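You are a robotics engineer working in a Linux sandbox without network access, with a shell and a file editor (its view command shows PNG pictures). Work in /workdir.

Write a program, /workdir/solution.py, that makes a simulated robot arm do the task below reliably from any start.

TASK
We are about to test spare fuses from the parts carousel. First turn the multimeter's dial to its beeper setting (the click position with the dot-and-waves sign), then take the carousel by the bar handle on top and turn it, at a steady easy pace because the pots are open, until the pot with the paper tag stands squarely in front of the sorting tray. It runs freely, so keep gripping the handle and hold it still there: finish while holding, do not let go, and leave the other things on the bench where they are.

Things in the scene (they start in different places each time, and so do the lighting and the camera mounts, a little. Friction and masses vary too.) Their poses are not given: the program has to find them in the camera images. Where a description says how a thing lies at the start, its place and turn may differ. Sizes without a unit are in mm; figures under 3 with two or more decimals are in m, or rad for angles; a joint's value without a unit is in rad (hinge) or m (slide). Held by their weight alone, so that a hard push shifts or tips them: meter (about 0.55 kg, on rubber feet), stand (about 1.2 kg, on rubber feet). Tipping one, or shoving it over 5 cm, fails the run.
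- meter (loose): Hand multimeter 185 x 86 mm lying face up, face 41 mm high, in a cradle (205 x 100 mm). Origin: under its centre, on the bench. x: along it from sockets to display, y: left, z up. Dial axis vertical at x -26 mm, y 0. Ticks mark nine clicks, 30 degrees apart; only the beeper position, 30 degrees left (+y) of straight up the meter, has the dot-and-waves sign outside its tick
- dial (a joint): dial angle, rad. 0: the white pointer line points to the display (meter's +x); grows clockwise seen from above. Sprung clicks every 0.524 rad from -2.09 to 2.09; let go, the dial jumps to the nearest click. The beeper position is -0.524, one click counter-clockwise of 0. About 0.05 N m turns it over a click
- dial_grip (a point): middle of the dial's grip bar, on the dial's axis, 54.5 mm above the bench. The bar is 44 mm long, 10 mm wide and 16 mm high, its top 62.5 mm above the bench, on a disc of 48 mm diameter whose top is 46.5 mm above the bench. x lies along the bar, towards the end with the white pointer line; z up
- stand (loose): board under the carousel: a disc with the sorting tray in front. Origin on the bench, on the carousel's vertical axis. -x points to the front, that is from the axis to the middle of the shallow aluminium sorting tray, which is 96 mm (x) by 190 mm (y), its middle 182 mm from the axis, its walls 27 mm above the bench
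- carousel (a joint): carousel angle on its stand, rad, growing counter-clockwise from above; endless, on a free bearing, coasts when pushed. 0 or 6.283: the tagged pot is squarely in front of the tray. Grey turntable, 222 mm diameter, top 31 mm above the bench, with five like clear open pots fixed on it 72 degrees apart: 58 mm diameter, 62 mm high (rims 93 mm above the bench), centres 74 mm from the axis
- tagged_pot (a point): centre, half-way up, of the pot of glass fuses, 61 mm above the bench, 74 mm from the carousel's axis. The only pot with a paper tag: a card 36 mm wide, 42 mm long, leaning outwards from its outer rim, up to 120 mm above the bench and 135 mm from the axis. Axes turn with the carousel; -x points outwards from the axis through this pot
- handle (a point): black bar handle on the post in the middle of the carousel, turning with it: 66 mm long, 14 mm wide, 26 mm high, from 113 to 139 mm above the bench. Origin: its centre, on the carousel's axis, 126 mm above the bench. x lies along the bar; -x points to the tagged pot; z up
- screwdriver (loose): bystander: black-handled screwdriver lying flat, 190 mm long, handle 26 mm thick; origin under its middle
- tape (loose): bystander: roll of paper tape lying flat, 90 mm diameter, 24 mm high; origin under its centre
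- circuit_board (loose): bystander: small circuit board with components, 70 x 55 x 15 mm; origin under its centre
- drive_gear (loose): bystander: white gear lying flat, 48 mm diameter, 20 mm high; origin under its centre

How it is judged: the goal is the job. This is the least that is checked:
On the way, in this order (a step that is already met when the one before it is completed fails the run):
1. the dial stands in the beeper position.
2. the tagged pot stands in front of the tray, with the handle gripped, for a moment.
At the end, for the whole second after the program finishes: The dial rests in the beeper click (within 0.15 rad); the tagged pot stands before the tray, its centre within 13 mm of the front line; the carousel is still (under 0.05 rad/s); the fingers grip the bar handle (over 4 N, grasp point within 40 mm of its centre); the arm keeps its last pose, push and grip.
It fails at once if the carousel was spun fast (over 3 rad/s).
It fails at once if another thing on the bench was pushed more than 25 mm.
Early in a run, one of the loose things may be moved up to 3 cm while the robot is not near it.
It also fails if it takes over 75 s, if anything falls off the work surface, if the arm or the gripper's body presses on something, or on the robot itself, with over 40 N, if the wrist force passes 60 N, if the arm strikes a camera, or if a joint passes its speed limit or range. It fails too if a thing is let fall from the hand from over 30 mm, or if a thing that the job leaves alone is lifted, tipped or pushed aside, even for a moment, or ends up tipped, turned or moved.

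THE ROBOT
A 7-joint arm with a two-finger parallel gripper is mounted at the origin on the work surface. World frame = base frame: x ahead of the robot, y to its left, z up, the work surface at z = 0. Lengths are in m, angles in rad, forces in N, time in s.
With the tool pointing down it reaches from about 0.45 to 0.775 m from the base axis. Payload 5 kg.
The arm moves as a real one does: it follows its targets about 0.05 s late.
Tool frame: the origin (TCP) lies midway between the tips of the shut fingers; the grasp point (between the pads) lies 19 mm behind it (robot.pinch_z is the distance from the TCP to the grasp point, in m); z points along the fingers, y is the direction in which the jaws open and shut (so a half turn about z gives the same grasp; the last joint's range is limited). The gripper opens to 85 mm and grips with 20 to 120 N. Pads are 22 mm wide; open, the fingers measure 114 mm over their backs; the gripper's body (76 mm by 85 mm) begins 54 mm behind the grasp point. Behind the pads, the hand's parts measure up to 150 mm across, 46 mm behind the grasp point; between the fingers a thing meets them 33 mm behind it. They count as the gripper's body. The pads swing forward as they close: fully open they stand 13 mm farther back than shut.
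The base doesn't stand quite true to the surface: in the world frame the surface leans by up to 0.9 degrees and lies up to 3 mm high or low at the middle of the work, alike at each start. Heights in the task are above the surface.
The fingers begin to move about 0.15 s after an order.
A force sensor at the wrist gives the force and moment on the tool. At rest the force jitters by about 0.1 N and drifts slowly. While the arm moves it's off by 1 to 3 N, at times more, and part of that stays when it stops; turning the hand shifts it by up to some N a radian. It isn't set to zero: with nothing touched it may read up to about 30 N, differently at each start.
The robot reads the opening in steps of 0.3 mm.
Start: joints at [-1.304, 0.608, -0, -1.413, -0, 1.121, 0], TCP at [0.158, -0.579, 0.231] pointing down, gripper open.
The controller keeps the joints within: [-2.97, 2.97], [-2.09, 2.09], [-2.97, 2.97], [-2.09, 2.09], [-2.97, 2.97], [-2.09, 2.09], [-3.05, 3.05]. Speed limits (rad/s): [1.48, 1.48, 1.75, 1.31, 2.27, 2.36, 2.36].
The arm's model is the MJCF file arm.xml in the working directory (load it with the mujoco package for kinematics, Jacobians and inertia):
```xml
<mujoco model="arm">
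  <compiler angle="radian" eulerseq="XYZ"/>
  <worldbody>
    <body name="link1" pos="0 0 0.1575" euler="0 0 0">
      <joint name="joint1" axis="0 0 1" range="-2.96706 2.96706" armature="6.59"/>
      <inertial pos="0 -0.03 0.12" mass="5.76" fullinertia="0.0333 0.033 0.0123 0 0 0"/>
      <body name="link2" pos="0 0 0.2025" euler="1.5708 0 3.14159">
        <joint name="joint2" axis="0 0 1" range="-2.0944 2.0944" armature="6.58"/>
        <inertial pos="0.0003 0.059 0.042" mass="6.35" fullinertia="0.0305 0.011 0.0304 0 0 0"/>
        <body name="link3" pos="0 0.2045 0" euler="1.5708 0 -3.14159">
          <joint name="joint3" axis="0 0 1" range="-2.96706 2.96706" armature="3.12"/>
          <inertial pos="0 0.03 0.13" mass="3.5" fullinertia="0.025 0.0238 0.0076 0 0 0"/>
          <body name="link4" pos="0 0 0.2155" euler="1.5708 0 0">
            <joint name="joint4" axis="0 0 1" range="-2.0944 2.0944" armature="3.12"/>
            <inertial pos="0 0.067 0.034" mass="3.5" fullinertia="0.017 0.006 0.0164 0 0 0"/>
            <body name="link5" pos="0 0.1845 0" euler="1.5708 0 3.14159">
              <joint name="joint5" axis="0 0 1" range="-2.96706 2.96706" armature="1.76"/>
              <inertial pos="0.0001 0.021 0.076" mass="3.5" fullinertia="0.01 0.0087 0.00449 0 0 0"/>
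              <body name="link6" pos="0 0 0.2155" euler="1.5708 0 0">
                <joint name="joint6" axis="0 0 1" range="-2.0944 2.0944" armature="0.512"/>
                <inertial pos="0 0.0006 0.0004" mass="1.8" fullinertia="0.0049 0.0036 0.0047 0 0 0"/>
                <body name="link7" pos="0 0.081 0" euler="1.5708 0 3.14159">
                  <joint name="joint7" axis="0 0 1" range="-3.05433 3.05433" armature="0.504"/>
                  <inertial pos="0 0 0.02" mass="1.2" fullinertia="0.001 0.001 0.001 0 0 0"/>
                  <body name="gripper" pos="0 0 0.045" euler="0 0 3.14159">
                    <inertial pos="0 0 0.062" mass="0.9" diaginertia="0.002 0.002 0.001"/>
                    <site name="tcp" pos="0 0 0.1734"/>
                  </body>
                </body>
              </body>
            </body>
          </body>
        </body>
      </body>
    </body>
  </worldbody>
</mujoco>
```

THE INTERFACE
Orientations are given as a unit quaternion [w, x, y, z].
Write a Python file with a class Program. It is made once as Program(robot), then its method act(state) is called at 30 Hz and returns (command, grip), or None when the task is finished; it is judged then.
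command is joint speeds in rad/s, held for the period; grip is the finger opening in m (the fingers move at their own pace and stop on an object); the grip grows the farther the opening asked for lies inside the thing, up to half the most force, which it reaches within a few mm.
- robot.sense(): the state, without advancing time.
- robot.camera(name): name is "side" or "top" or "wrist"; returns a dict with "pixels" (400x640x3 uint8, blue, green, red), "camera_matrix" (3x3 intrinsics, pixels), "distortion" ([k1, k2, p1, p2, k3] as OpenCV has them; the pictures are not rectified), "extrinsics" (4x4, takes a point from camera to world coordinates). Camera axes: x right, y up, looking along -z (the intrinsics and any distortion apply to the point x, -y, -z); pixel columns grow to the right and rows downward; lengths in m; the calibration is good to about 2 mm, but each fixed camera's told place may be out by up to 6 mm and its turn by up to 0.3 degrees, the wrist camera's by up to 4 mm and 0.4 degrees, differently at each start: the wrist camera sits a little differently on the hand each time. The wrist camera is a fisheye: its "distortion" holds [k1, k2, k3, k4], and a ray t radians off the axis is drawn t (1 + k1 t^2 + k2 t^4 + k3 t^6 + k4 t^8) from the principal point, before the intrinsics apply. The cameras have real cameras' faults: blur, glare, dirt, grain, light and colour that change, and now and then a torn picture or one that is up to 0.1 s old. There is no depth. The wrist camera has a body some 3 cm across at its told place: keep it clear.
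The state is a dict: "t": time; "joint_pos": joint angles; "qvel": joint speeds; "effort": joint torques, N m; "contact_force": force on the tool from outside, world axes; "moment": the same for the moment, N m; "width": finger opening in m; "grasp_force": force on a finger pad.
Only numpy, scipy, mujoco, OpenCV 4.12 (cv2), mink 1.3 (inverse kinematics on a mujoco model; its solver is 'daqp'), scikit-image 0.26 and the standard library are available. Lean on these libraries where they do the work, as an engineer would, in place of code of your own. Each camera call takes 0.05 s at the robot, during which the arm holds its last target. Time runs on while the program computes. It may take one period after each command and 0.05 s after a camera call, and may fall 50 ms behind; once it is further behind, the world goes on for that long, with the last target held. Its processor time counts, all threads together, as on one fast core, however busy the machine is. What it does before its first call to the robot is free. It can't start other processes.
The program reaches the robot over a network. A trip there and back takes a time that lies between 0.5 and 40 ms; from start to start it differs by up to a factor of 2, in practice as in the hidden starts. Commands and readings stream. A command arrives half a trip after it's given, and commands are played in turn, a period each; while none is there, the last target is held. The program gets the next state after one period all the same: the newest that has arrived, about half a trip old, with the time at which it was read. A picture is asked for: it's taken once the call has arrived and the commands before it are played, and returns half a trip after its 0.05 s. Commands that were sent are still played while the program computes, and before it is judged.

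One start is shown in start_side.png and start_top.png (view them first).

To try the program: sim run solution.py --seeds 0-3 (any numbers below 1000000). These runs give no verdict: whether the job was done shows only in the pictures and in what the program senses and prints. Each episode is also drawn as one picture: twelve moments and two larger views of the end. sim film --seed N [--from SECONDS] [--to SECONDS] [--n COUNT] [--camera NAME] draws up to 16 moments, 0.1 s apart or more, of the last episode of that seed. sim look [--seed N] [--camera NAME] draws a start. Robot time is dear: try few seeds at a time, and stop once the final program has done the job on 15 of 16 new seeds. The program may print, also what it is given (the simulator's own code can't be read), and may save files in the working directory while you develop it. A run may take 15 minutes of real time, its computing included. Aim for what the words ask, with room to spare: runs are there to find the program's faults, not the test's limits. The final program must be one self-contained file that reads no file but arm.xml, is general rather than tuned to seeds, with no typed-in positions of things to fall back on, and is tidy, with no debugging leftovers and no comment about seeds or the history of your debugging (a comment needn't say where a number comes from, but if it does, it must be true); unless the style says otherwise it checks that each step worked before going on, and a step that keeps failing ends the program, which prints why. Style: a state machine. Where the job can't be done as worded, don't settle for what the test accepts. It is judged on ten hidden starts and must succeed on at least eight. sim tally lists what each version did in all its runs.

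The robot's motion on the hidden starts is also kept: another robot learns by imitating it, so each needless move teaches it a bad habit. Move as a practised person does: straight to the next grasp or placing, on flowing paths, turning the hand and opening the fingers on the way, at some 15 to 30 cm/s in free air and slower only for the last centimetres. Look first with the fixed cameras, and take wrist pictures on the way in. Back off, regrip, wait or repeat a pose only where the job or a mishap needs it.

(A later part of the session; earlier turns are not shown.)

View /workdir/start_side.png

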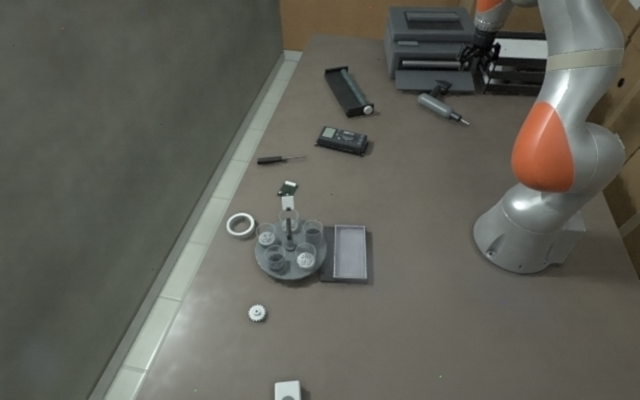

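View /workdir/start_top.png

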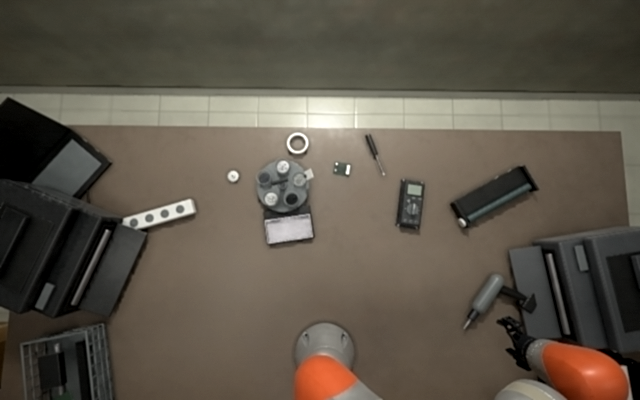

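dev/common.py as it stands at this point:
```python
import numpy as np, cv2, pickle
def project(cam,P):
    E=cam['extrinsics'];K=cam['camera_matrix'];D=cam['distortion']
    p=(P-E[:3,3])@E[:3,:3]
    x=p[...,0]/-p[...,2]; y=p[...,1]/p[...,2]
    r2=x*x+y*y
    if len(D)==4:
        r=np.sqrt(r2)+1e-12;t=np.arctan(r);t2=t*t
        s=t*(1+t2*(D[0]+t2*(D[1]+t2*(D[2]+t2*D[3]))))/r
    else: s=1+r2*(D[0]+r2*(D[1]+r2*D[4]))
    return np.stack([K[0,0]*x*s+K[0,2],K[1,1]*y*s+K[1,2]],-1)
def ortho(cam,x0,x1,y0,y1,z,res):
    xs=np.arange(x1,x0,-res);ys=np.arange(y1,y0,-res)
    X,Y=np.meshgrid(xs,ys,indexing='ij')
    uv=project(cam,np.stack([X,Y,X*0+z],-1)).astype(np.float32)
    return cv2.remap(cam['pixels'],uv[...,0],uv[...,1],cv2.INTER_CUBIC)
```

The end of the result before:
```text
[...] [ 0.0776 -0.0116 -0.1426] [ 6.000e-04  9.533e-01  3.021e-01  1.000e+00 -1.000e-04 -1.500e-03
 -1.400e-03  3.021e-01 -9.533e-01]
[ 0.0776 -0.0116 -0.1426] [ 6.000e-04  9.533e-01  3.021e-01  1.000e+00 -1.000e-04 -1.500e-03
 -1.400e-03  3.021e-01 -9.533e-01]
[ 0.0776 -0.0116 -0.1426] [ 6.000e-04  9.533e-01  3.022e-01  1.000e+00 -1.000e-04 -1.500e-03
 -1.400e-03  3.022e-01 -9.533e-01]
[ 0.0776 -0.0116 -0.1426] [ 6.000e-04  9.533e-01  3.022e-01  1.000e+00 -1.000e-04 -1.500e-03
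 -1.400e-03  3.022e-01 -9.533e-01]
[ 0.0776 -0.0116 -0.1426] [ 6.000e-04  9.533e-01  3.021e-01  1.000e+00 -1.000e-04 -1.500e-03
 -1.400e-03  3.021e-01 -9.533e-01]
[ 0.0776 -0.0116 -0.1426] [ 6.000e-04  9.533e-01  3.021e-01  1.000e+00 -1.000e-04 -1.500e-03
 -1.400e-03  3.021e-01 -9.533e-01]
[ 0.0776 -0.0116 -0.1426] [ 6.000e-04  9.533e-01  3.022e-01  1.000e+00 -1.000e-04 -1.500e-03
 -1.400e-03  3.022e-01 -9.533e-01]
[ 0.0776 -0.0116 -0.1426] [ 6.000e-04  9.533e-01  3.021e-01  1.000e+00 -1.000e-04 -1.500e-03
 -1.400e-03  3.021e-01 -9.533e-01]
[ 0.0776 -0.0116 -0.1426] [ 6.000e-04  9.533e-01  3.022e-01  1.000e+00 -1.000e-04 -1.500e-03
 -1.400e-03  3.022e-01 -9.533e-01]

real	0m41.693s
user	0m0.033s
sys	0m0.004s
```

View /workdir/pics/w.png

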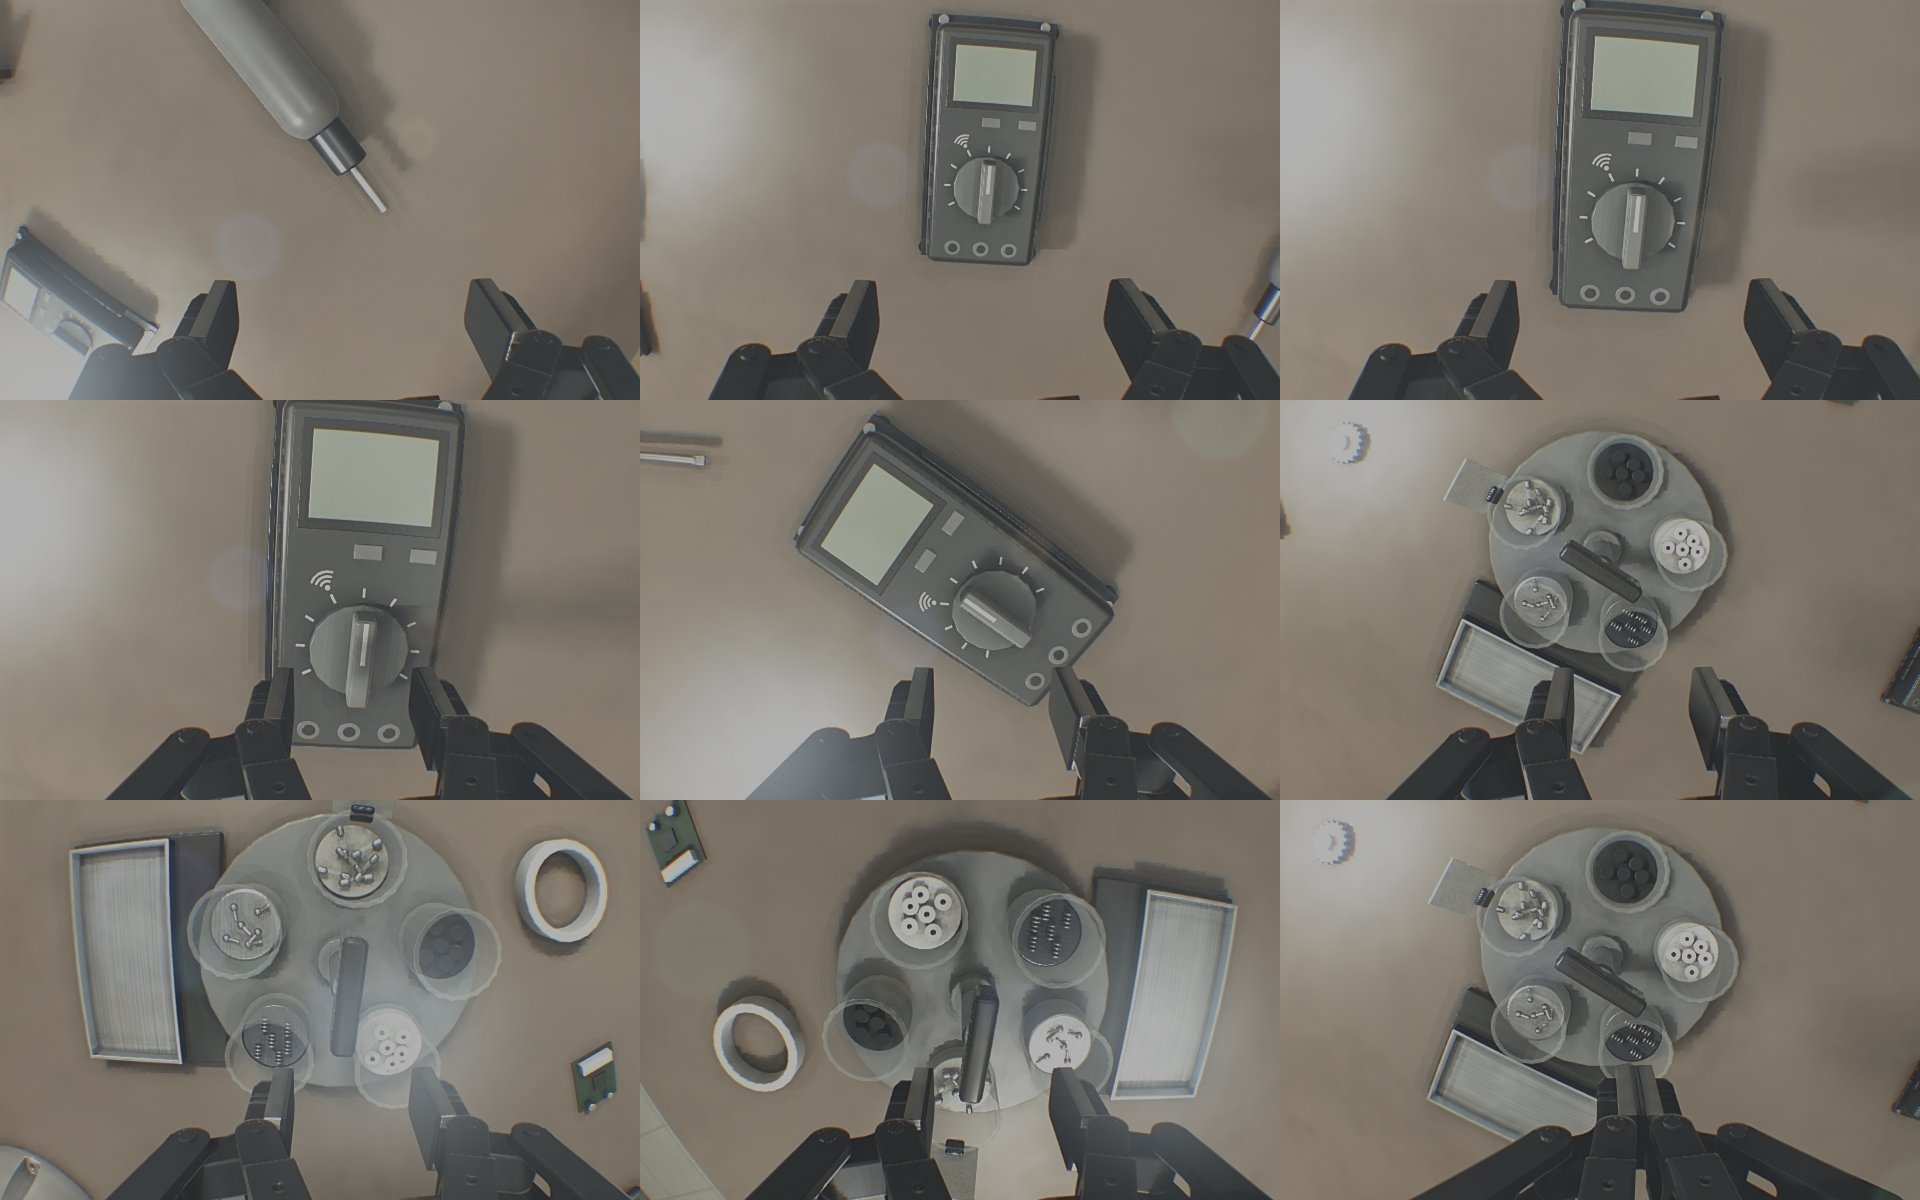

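```bash
cd /workdir/dev; cat > v3.py <<'E'
from common import *
import glob,mujoco
m=mujoco.MjModel.from_xml_path('../arm.xml');dd=mujoco.MjData(m)
def fk(q):
    dd.qpos[:]=q;mujoco.mj_kinematics(m,dd);return dd.site_xpos[0].copy(),dd.site_xmat[0].reshape(3,3).copy()
ims=[]
for f in sorted(glob.glob('../data/fix*.pkl')):
    d=pickle.load(open(f,'rb'));c=d['wrist'];p,R=fk(d['state']['joint_pos'])
    print((R.T@(c['extrinsics'][:3,3]-p)).round(4),d['state']['width'])
    im=cv2.resize(c['pixels'],None,fx=4,fy=4,interpolation=cv2.INTER_CUBIC)
    for s in (-1,1):
        P=np.array([[-.011,s*.0425,-.013],[.011,s*.0425,-.013],[.011,s*.049,-.013],[.011,s*.049,-.05],[.011,s*.0425,-.05],[-.011,s*.0425,-.05]])
        for u in project(c,P@R.T+p): cv2.circle(im,tuple(((u+.5)*4-.5).round().astype(int)),3,(0,0,255),-1)
    ims.append(np.hstack([im[1040:1500,700:1020],im[1040:1500,1820:2140]]))
cv2.imwrite('../pics/f.png',np.vstack([np.hstack(ims[i:i+3]) for i in range(0,12,3)]))
E
python v3.py
```

View /workdir/pics/f.png

```text
[ 0.0776 -0.0116 -0.1426] 0.085466
[ 0.0776 -0.0116 -0.1426] 0.085466
[ 0.0776 -0.0116 -0.1426] 0.085466
[ 0.0776 -0.0116 -0.1426] 0.085466
[ 0.0776 -0.0116 -0.1426] 0.085466
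[ 0.0776 -0.0116 -0.1426] 0.085466
[ 0.0776 -0.0116 -0.1426] 0.085466
[ 0.0776 -0.0116 -0.1426] 0.085466
[ 0.0776 -0.0116 -0.1426] 0.085466
[ 0.0776 -0.0116 -0.1426] 0.085466
[ 0.0776 -0.0116 -0.1426] 0.085466
[ 0.0776 -0.0116 -0.1426] 0.085466
```

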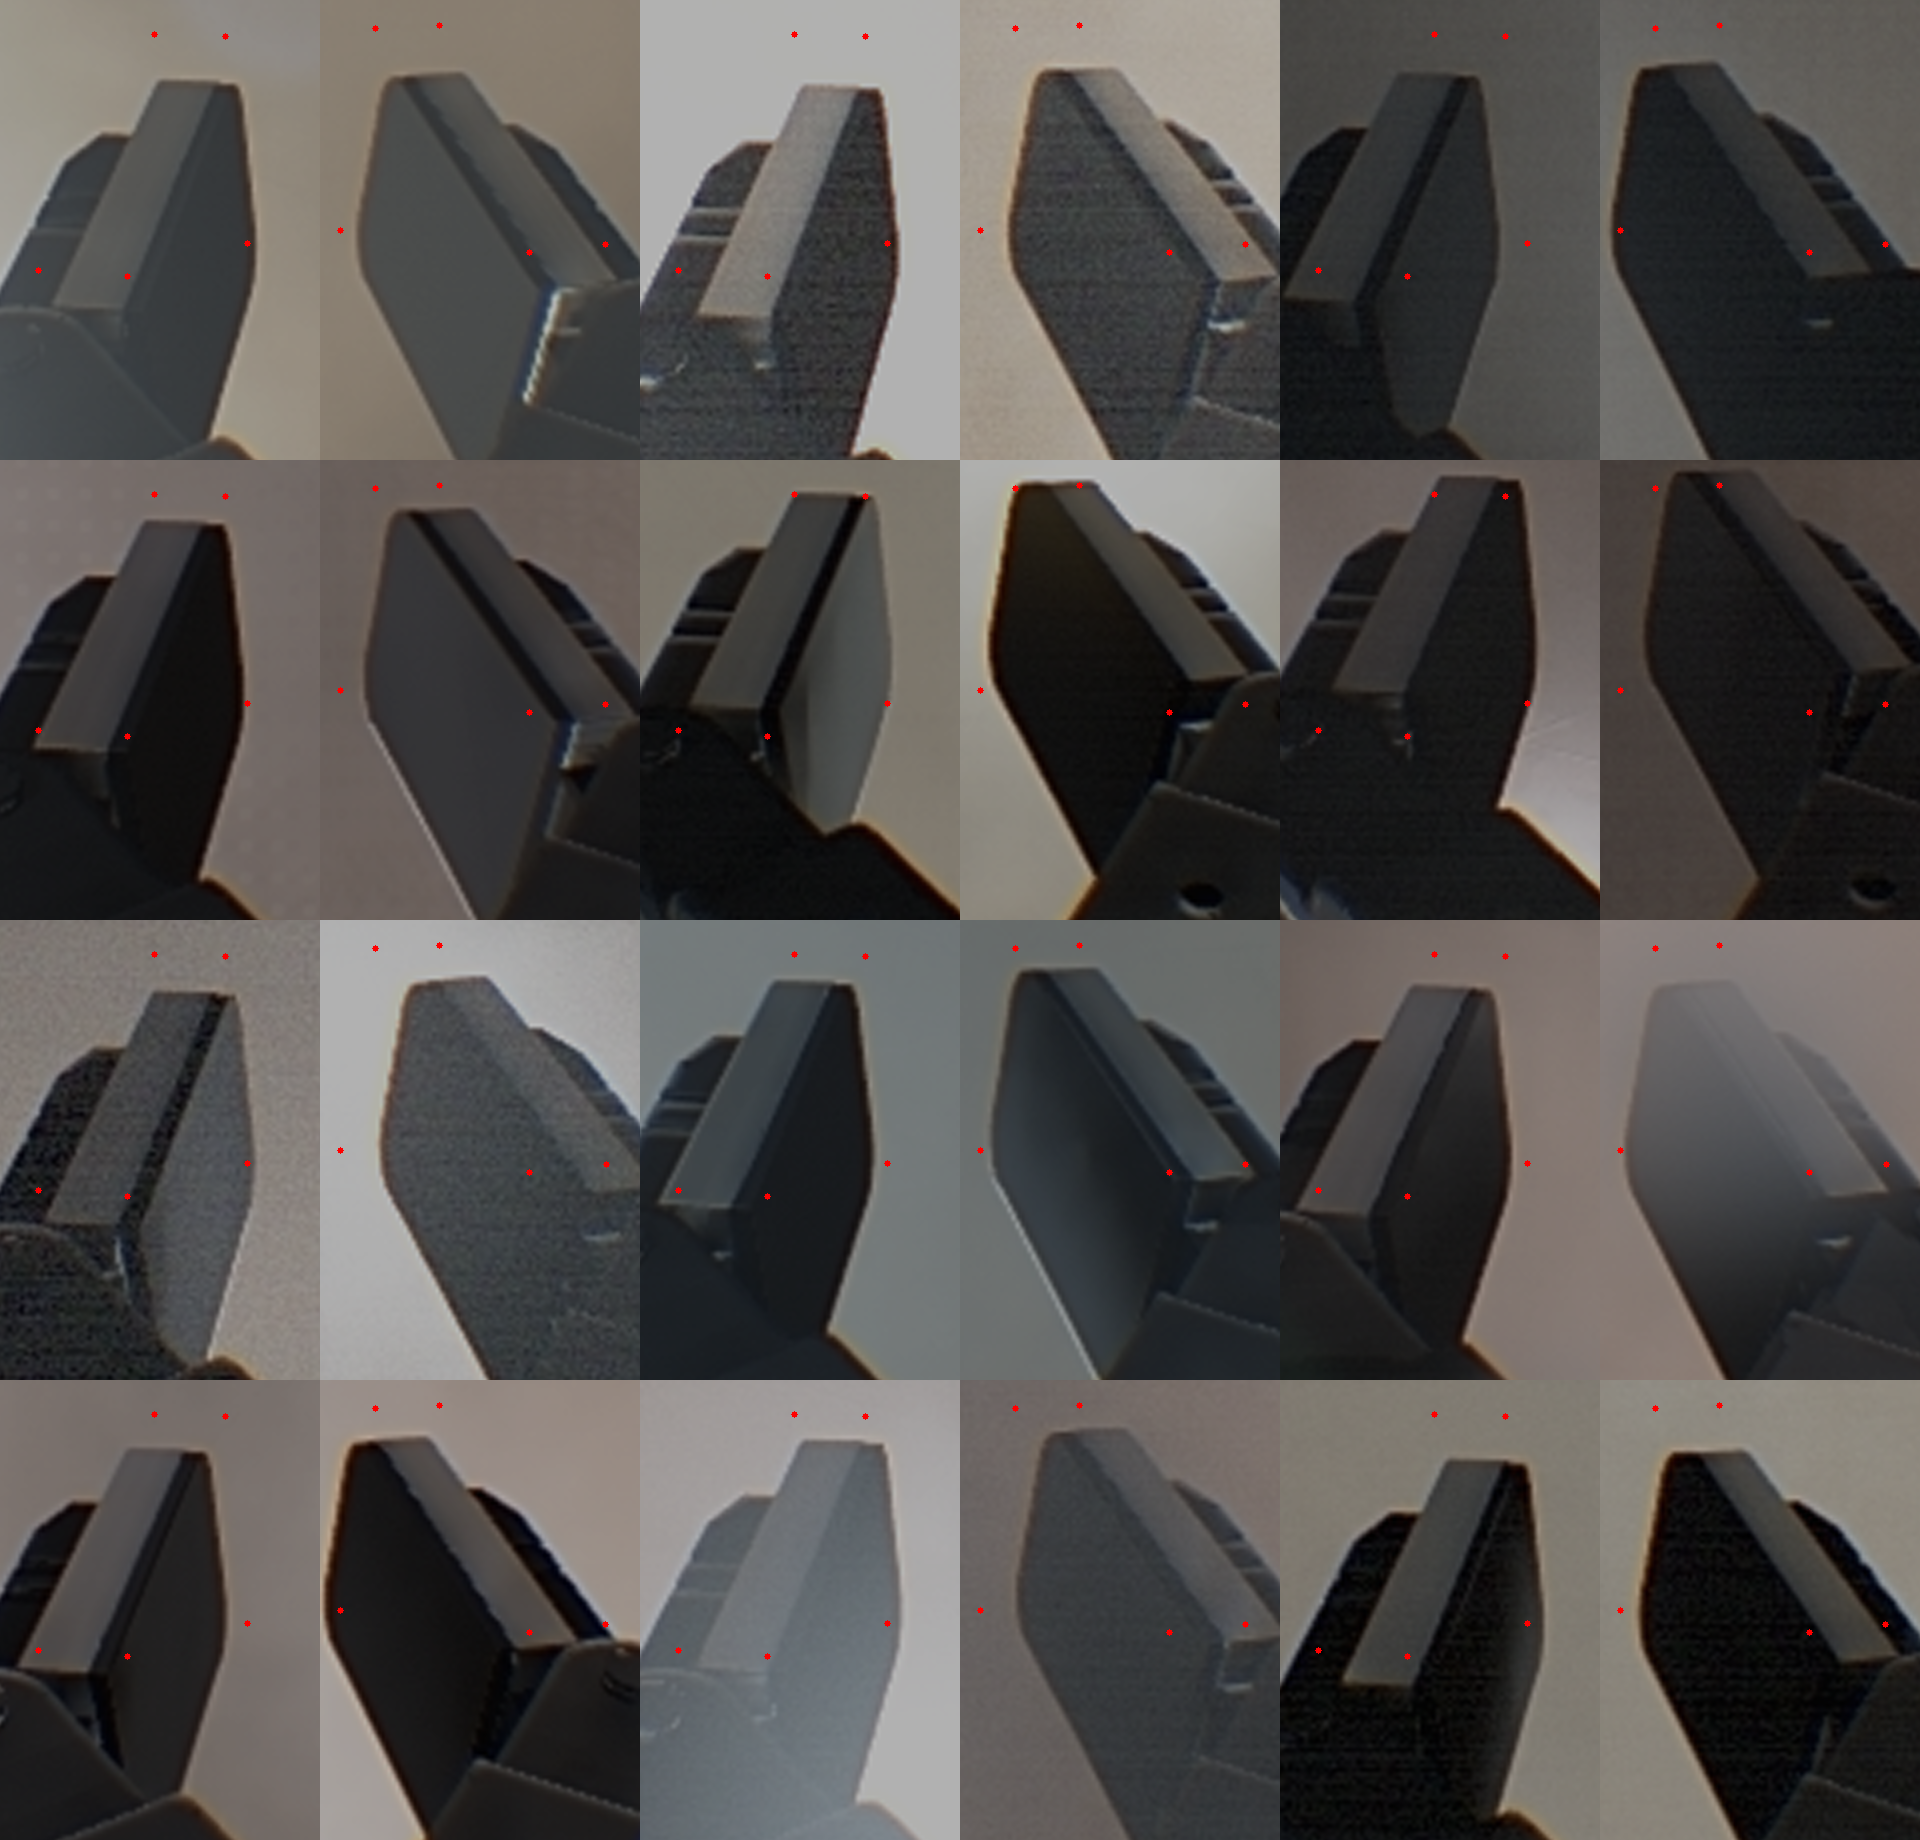

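```bash
cd /workdir/dev; cat > v4.py <<'E'
from common import *
pics,log=pickle.load(open('../data/explore.pkl','rb'))
pics={c['name']:c for c in pics}
def rect(c,ctr,yaw,z,hx,hy,res):
    xs=np.arange(hx,-hx,-res);ys=np.arange(hy,-hy,-res)
    X,Y=np.meshgrid(xs,ys,indexing='ij');cs,sn=np.cos(yaw),np.sin(yaw)
    Xw=ctr[0]+cs*X-sn*Y;Yw=ctr[1]+sn*X+cs*Y
    uv=project(c,np.stack([Xw,Yw,z+.00114+.00085*Xw-.0069*Yw],-1)).astype(np.float32)
    im=cv2.remap(c['pixels'],uv[...,0],uv[...,1],cv2.INTER_CUBIC)
    return cv2.convertScaleAbs(im,alpha=1.5)
if __name__=='__main__':
  from scipy.optimize import least_squares
  def ray(c,uv,off):
    d=cv2.fisheye.undistortPoints(np.array([[uv]],float),c['camera_matrix'],c['distortion'])[0,0]
    E=c['extrinsics'];return E[:3,3]+c['fk'][1]@off,E[:3,:3]@np.array([d[0],-d[1],-1])
  for n,uvs in {'m20':[(312,247),(340.5,249),(368.5,251),(316,44),(396,50)],'m13':[(309.5,293),(345,295),(380,296.5)],'m13b':[(441.5,228),(418.5,255),(395,281)]}.items():
    for uv in uvs:
        o,d=ray(pics[n],uv,np.zeros(3));print(n,(o+d*(.0445-o[2])/d[2]).round(4))
  cv2.imwrite('../pics/a.png',cv2.resize(np.vstack([pics['m13']['pixels'][:330,220:520]]),None,fx=4,fy=4,interpolation=cv2.INTER_CUBIC))
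  cv2.imwrite('../pics/b.png',cv2.convertScaleAbs(cv2.resize(pics['c28']['pixels'][:380,120:500],None,fx=4,fy=4,interpolation=cv2.INTER_CUBIC),alpha=1.4))
E
python v4.py
```

View /workdir/pics/a.png

View /workdir/pics/b.png

```text
m20 [ 0.3418 -0.2874  0.0445]
m20 [ 0.3336 -0.3081  0.0445]
m20 [ 0.3252 -0.3286  0.0445]
m20 [ 0.4866 -0.3356  0.0445]
m20 [ 0.467  -0.3886  0.0445]
m13 [ 0.3415 -0.2867  0.0445]
m13 [ 0.3334 -0.3076  0.0445]
m13 [ 0.3254 -0.3284  0.0445]
m13b [ 0.3265 -0.3244  0.0445]
m13b [ 0.3343 -0.3039  0.0445]
m13b [ 0.3425 -0.2832  0.0445]
```

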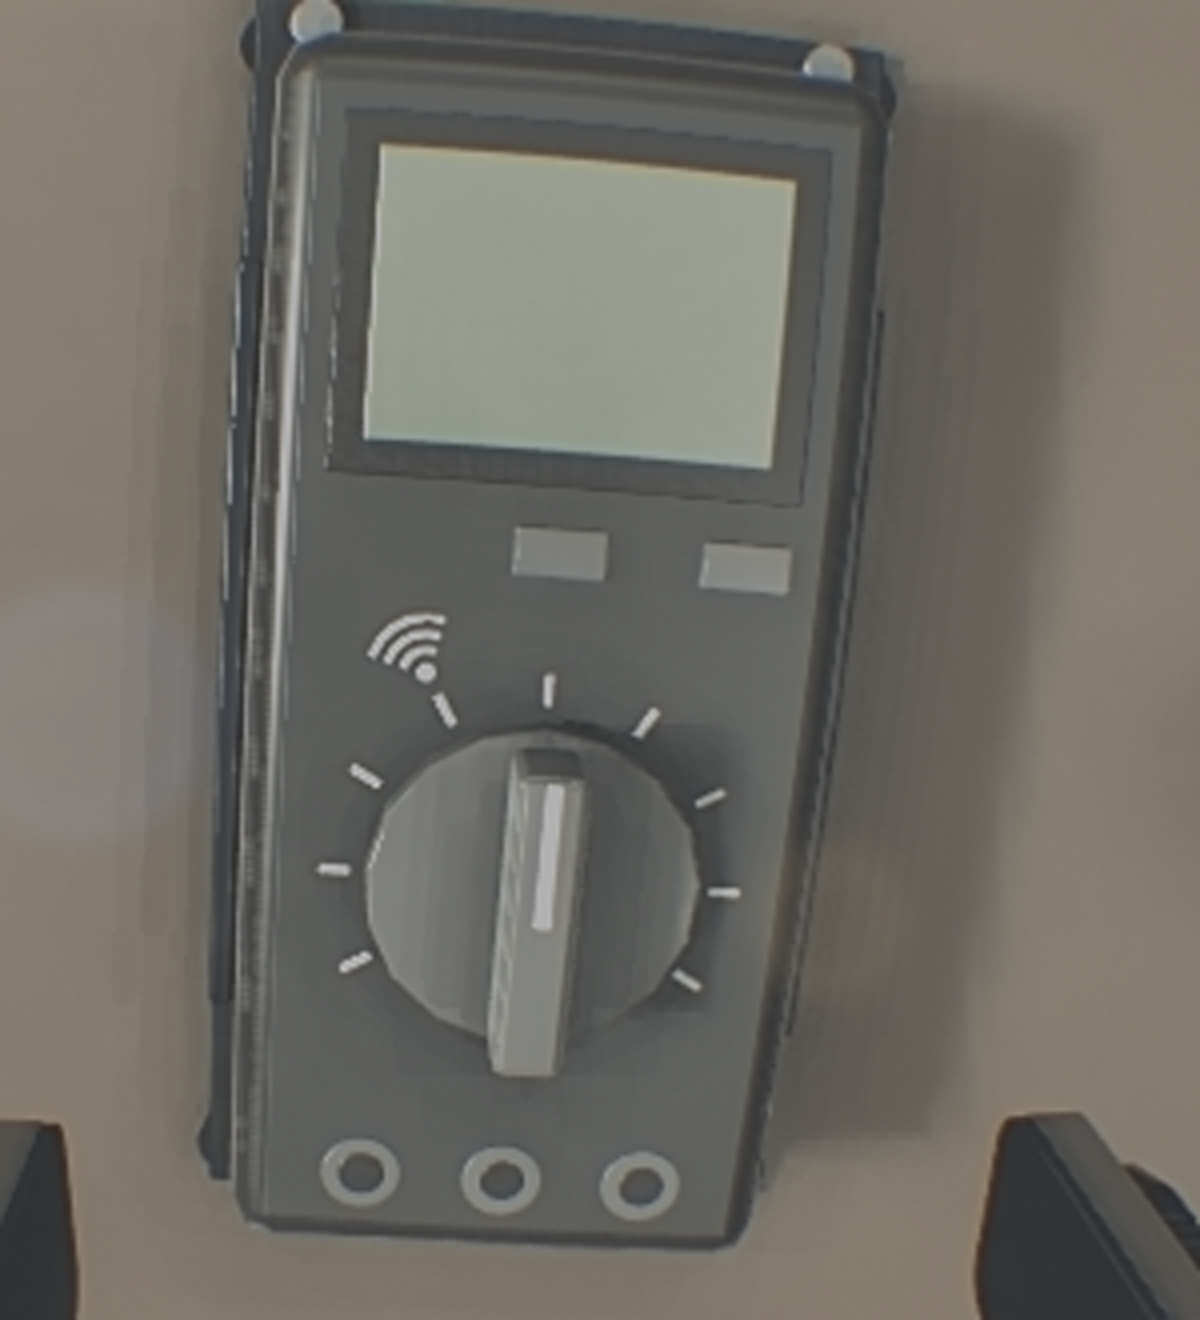

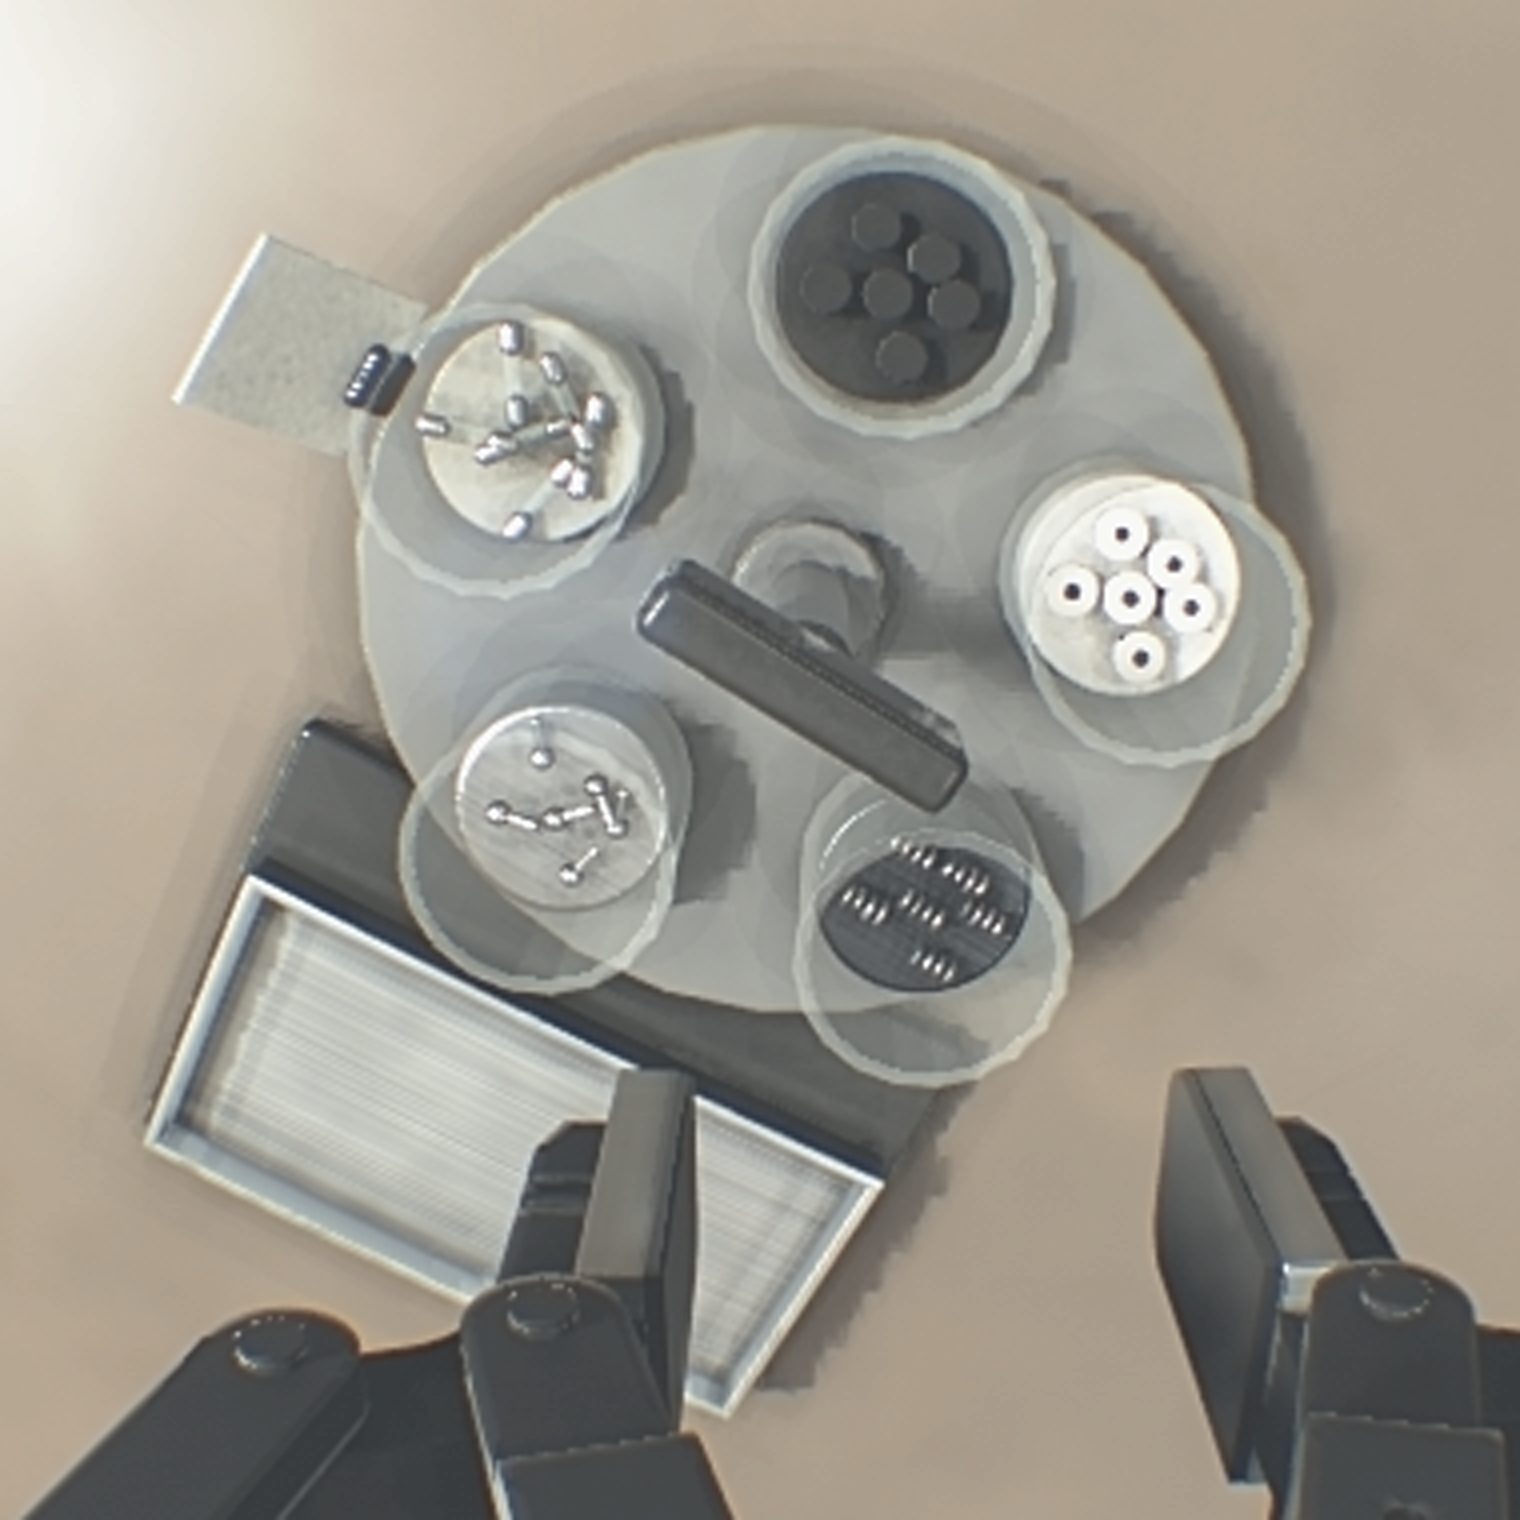

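```bash
cd /workdir/dev; cat > vis.py <<'E'
import cv2
import numpy as np
from scipy.spatial.transform import Rotation

cv2.setNumThreads(1)
MM = 1e-3


def transform(position, rotation):
    matrix = np.eye(4)
    matrix[:3, :3], matrix[:3, 3] = rotation.as_matrix(), position
    return matrix


BENCH = transform([0, 0, 1.1 * MM], Rotation.from_euler("xy", [-0.0069, -0.00085]))


def wrap(angle, period=2 * np.pi):
    return (angle + period / 2) % period - period / 2


# ---------------------------------------------------------------- edge models
BRIGHT, DARK, EITHER = 1, -1, 0
X, Y, Z, YAW, JOINT = range(5)


def line(start, end, shade, count):
    start, end = np.array(start, float), np.array(end, float)
    points = start + np.outer((np.arange(count) + 0.5) / count, end - start)
    tangent = (end - start) / np.linalg.norm(end - start)
    return np.c_[points * MM, np.tile([*tangent, shade], (count, 1))]


def outline(corners, shade, spacing):
    sides = zip(corners, np.roll(corners, -1, axis=0))
    return np.vstack([line(a, b, shade, round(np.linalg.norm(b - a) / spacing))
                      for a, b in sides])


def box(x0, x1, y0, y1, z, shade, spacing):
    return outline([(x0, y0, z), (x1, y0, z), (x1, y1, z), (x0, y1, z)], shade, spacing)


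def circle(x, y, z, radius, shade, count):
    angle = np.linspace(0, 2 * np.pi, count, endpoint=False)
    cos, sin, one = np.cos(angle), np.sin(angle), np.ones(count)
    points = np.c_[x + radius * cos, y + radius * sin, z * one]
    return np.c_[points * MM, -sin, cos, 0 * one, shade * one]


def turned(edges, angle):
    matrix = Rotation.from_euler("z", angle).as_matrix().T
    return np.c_[edges[:, :3] @ matrix, edges[:, 3:6] @ matrix, edges[:, 6]]


class Model:
    def __init__(self, body=(), rotor=()):
        edges = np.vstack([*body, *rotor])
        self.points, self.tangents, self.shade = edges[:, :3], edges[:, 3:6], edges[:, 6]
        self.on_rotor = np.arange(len(edges)) >= sum(map(len, body))

    def place(self, poses):
        poses = np.asarray(poses)[..., None, :]
        angle = poses[..., YAW] + poses[..., JOINT] * self.on_rotor
        cos, sin = np.cos(angle), np.sin(angle)

        def turn(v):
            return np.stack([cos * v[:, 0] - sin * v[:, 1], sin * v[:, 0] + cos * v[:, 1],
                             np.broadcast_to(v[:, 2], angle.shape)], -1)

        return turn(self.points) + poses[..., :3], turn(self.tangents)


def sample(image, pixels):
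    return cv2.remap(image, pixels.astype(np.float32), None, cv2.INTER_LINEAR)


def edge_field(grey, reach):
    gradient = np.dstack([cv2.Sobel(grey, -1, 1, 0, scale=1 / 8), cv2.Sobel(grey, -1, 0, 1, scale=1 / 8)])
    size = np.hypot(gradient[..., 0], gradient[..., 1])
    level = cv2.blur(size, (reach, reach)) + 0.3
    return gradient / np.hypot(size, level)[..., None]


class Picture:
    def __init__(self, shot, pose):
        self.pose = pose
        self.matrix, self.distortion = shot["camera_matrix"], shot["distortion"]
        self.grey = cv2.GaussianBlur(shot["pixels"].astype(np.float32) @ np.float32([.25, .5, .25]), (0, 0), 0.7)
        self.gradient = np.dstack([cv2.Sobel(self.grey, -1, 1, 0, scale=1 / 8), cv2.Sobel(self.grey, -1, 0, 1, scale=1 / 8)])
        self.field = edge_field(self.grey, 31)

    def project(self, points):
        local = (points - self.pose[:3, 3]) @ self.pose[:3, :3]
        ray = local[..., :2] / local[..., 2:] * [-1, 1]
        r2 = ray[..., 0] ** 2 + ray[..., 1] ** 2 + 1e-12
        if len(self.distortion) == 4:
            angle = np.arctan(np.sqrt(r2))
            scale = angle / np.sqrt(r2) * np.polyval([*self.distortion[::-1], 1], angle ** 2)
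        else:
            scale = np.polyval([*self.distortion[[4, 1, 0]], 1], r2)
        return ray * scale[..., None] * self.matrix.diagonal()[:2] + self.matrix[:2, 2]

    def draw(self, model, poses):
        points, tangents = model.place(poses)
        pixels = self.project(points)
        along = self.project(points + MM * tangents) - pixels
        left = along[..., ::-1] * [1, -1]
        return pixels, left / np.linalg.norm(left, axis=-1, keepdims=True)

    def match(self, model, poses):
        pixels, normals = self.draw(model, np.atleast_2d(poses))
        response = (sample(self.field, pixels) * normals).sum(-1)
        return np.where(model.shade, response * model.shade, np.abs(response)).mean(-1)

    def fit(self, model, pose, spread, radii):
        start, pose = np.array(pose, float), np.array(pose, float)
        nudge = np.vstack([np.zeros(5), 1e-4 * np.eye(5)])
        for radius in radii:
            pixels, normals = self.draw(model, pose)
            offsets = np.arange(-radius - .5, radius + .6, 0.5)
            scan = pixels[:, None] + offsets[:, None] * normals[:, None]
            response = (sample(self.gradient, scan) * normals[:, None]).sum(-1)
            response = np.where(model.shade[:, None], response * model.shade[:, None], np.abs(response))
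            before, here, after = response[:, :-2], response[:, 1:-1], response[:, 2:]
            peaks = np.where((here > before) & (here >= after), here, 0)
            best = (peaks * np.exp(-(offsets[1:-1] / radius) ** 2)).argmax(1)
            at = np.arange(len(best)), best
            bend = np.minimum(before[at] - 2 * here[at] + after[at], -1e-6)
            miss = offsets[best + 1] + 0.25 * np.clip((before[at] - after[at]) / bend, -1, 1)
            found = pixels + miss[:, None] * normals
            trust = (sample(self.field, found[None])[0] * normals).sum(-1) ** 2 * (peaks[at] > 0)
            moved = self.project(model.place(pose + nudge)[0])
            jacobian = ((moved[1:] - moved[0]) * normals).sum(-1).T / 1e-4
            prior, step = 1 / np.square(spread), np.zeros(5)
            for _ in range(5):
                weight = trust / (1 + ((miss - jacobian @ step) / (0.3 * radius)) ** 2)
                step = np.linalg.solve(jacobian.T * weight @ jacobian + np.diag(prior),
                                       jacobian.T @ (weight * miss) + prior * (start - pose))
            pose += step
        self.dbg = found, trust, miss
        return pose


def grid(pose, **offsets):
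    axes = [offsets.get(name, [0]) for name in ("x", "y", "z", "yaw", "joint")]
    return pose + np.stack(np.meshgrid(*axes), -1).reshape(-1, 5)


def pad_edges(side, half=42.7, tip=-13):
    inner, outer = side * half, side * (half + 7.5)
    return np.vstack([line((-8, inner, tip), (8, inner, tip), BRIGHT * -side, 10),
                      line((11, inner + side * 2, tip), (11, outer - side, tip), BRIGHT * -side, 8),
                      line((11, outer, tip - 1), (11, outer, tip - 8), BRIGHT * -side, 6),
                      line((-11, inner, tip - 22), (-11, inner, tip - 3), BRIGHT * -side, 10)])

PADS = Model([pad_edges(1), pad_edges(-1)])
E
cat > t1.py <<'E'
from vis import *
import pickle,glob,mujoco,time
np.set_printoptions(precision=2,suppress=True,linewidth=150)
m=mujoco.MjModel.from_xml_path('../arm.xml');dd=mujoco.MjData(m)
def fk(q):
    dd.qpos[:]=q;mujoco.mj_kinematics(m,dd);return transform(dd.site_xpos[0],Rotation.from_matrix(dd.site_xmat[0].reshape(3,3)))
def cal(c,q):
    p=Picture(c,np.linalg.inv(fk(q))@c['extrinsics'])
    g=grid(np.zeros(5),x=np.arange(-8,8.1,.8)*MM,y=np.arange(-6,6.1,.6)*MM,z=np.array([-3,0,3])*MM)
    s=p.match(PADS,g);f=p.fit(PADS,g[s.argmax()],[.01,.01,.01,.005,1],[4,3,2,2])
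    return p,f,s.max()
if __name__=='__main__':
  F=[]
  for f in sorted(glob.glob('../data/fix*.pkl')):
    d=pickle.load(open(f,'rb'));t=time.time();p,f,s=cal(d['wrist'],d['state']['joint_pos']);F.append(f)
    print(f*1e3,s,p.match(PADS,f),time.time()-t,[round(a.mean(),2) for a in np.split(p.dbg[2],[10,18,24,34,44,52,58])])
  print(np.mean(F,0)*1e3)
  pics,log=pickle.load(open('../data/explore.pkl','rb'))
  for c in pics[:3]: print(cal(c,c['st']['joint_pos'])[1]*1e3,c['st']['width'])
E
python t1.py
```

```text
[ 7.06 -5.91 -5.32  0.21  0.  ] 0.21215544693731547 [0.18] 0.031099796295166016 [np.float64(-1.56), np.float64(-1.76), np.float64(-0.76), np.float64(-0.93), np.float64(-0.66), np.float64(0.14), np.float64(-0.69), np.float64(-0.35)]
[ 7.79 -4.86 -0.77  0.02  0.  ] 0.16595979538803785 [0.17] 0.02487349510192871 [np.float64(-0.53), np.float64(-0.0), np.float64(-1.43), np.float64(-0.05), np.float64(0.08), np.float64(-1.23), np.float64(-0.87), np.float64(0.01)]
[ 4.98  1.21  0.77 -0.17  0.  ] 0.10279112627188067 [0.1] 0.02435898780822754 [np.float64(0.36), np.float64(0.55), np.float64(-0.26), np.float64(-1.01), np.float64(0.13), np.float64(0.01), np.float64(-0.01), np.float64(0.08)]
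[ 7.56 -5.97 -2.08  1.36  0.  ] 0.1408050771223052 [0.14] 0.025418519973754883 [np.float64(-1.1), np.float64(-0.77), np.float64(-1.15), np.float64(-0.1), np.float64(-1.72), np.float64(-0.02), np.float64(-1.25), np.float64(-0.27)]
[-4.95  5.58 -2.78 -0.09  0.  ] 0.11484773670992847 [0.06] 0.02499103546142578 [np.float64(-0.92), np.float64(-1.3), np.float64(-0.04), np.float64(-1.28), np.float64(-0.12), np.float64(-0.42), np.float64(-0.04), np.float64(-1.08)]
[ 7.22 -5.94  3.37 -1.61  0.  ] 0.17803673343737306 [0.17] 0.02587604522705078 [np.float64(0.09), np.float64(-0.04), np.float64(-0.46), np.float64(-0.2), np.float64(0.22), np.float64(0.36), np.float64(-0.29), np.float64(-0.69)]
[ 9.37 -5.44 -6.32  1.1   0.  ] 0.20873616535324277 [0.27] 0.025229215621948242 [np.float64(-0.91), np.float64(-0.18), np.float64(0.96), np.float64(-0.7), np.float64(-0.94), np.float64(-0.24), np.float64(-0.64), np.float64(-0.43)]
[ 6.09 -4.67 -2.39 -0.02  0.  ] 0.13376569112585956 [0.12] 0.026525497436523438 [np.float64(-0.44), np.float64(-1.05), np.float64(-0.42), np.float64(-0.51), np.float64(0.0), np.float64(0.3), np.float64(-1.45), np.float64(0.11)]
[ 5.25  6.29  2.88 -0.09  0.  ] 0.0992407656757542 [0.11] 0.023813486099243164 [np.float64(-1.75), np.float64(-0.56), np.float64(0.39), np.float64(-0.51), np.float64(-1.0), np.float64(-0.61), np.float64(-1.1), np.float64(-1.26)]
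[ 8.43  3.27  2.63 -0.84  0.  ] 0.10174525713962629 [0.1] 0.023645639419555664 [np.float64(-1.05), np.float64(0.28), np.float64(-0.03), np.float64(-2.1), np.float64(-1.1), np.float64(0.3), np.float64(-0.46), np.float64(-1.06)]
[ 6.45 -6.58 -1.07 -4.3   0.  ] 0.24291446883656514 [0.3] 0.023694992065429688 [np.float64(-0.24), np.float64(0.27), np.float64(-1.06), np.float64(-0.35), np.float64(-0.57), np.float64(0.79), np.float64(0.04), np.float64(-0.42)]
[ 5.41 -5.86  5.46 -0.44  0.  ] 0.15045720503225074 [0.15] 0.02437615394592285 [np.float64(0.49), np.float64(-1.88), np.float64(-0.45), np.float64(-0.34), np.float64(-1.2), np.float64(0.42), np.float64(-1.57), np.float64(0.0)]
[ 5.89 -2.41 -0.47 -0.4   0.  ]
[ 2.61 -5.94 -0.53  0.73  0.  ] 0.0849
[ 5.02 -6.46 -4.04 -0.2   0.  ] 0.0849
[ 5.61 -6.15 -1.27  0.16  0.  ] 0.0849
```

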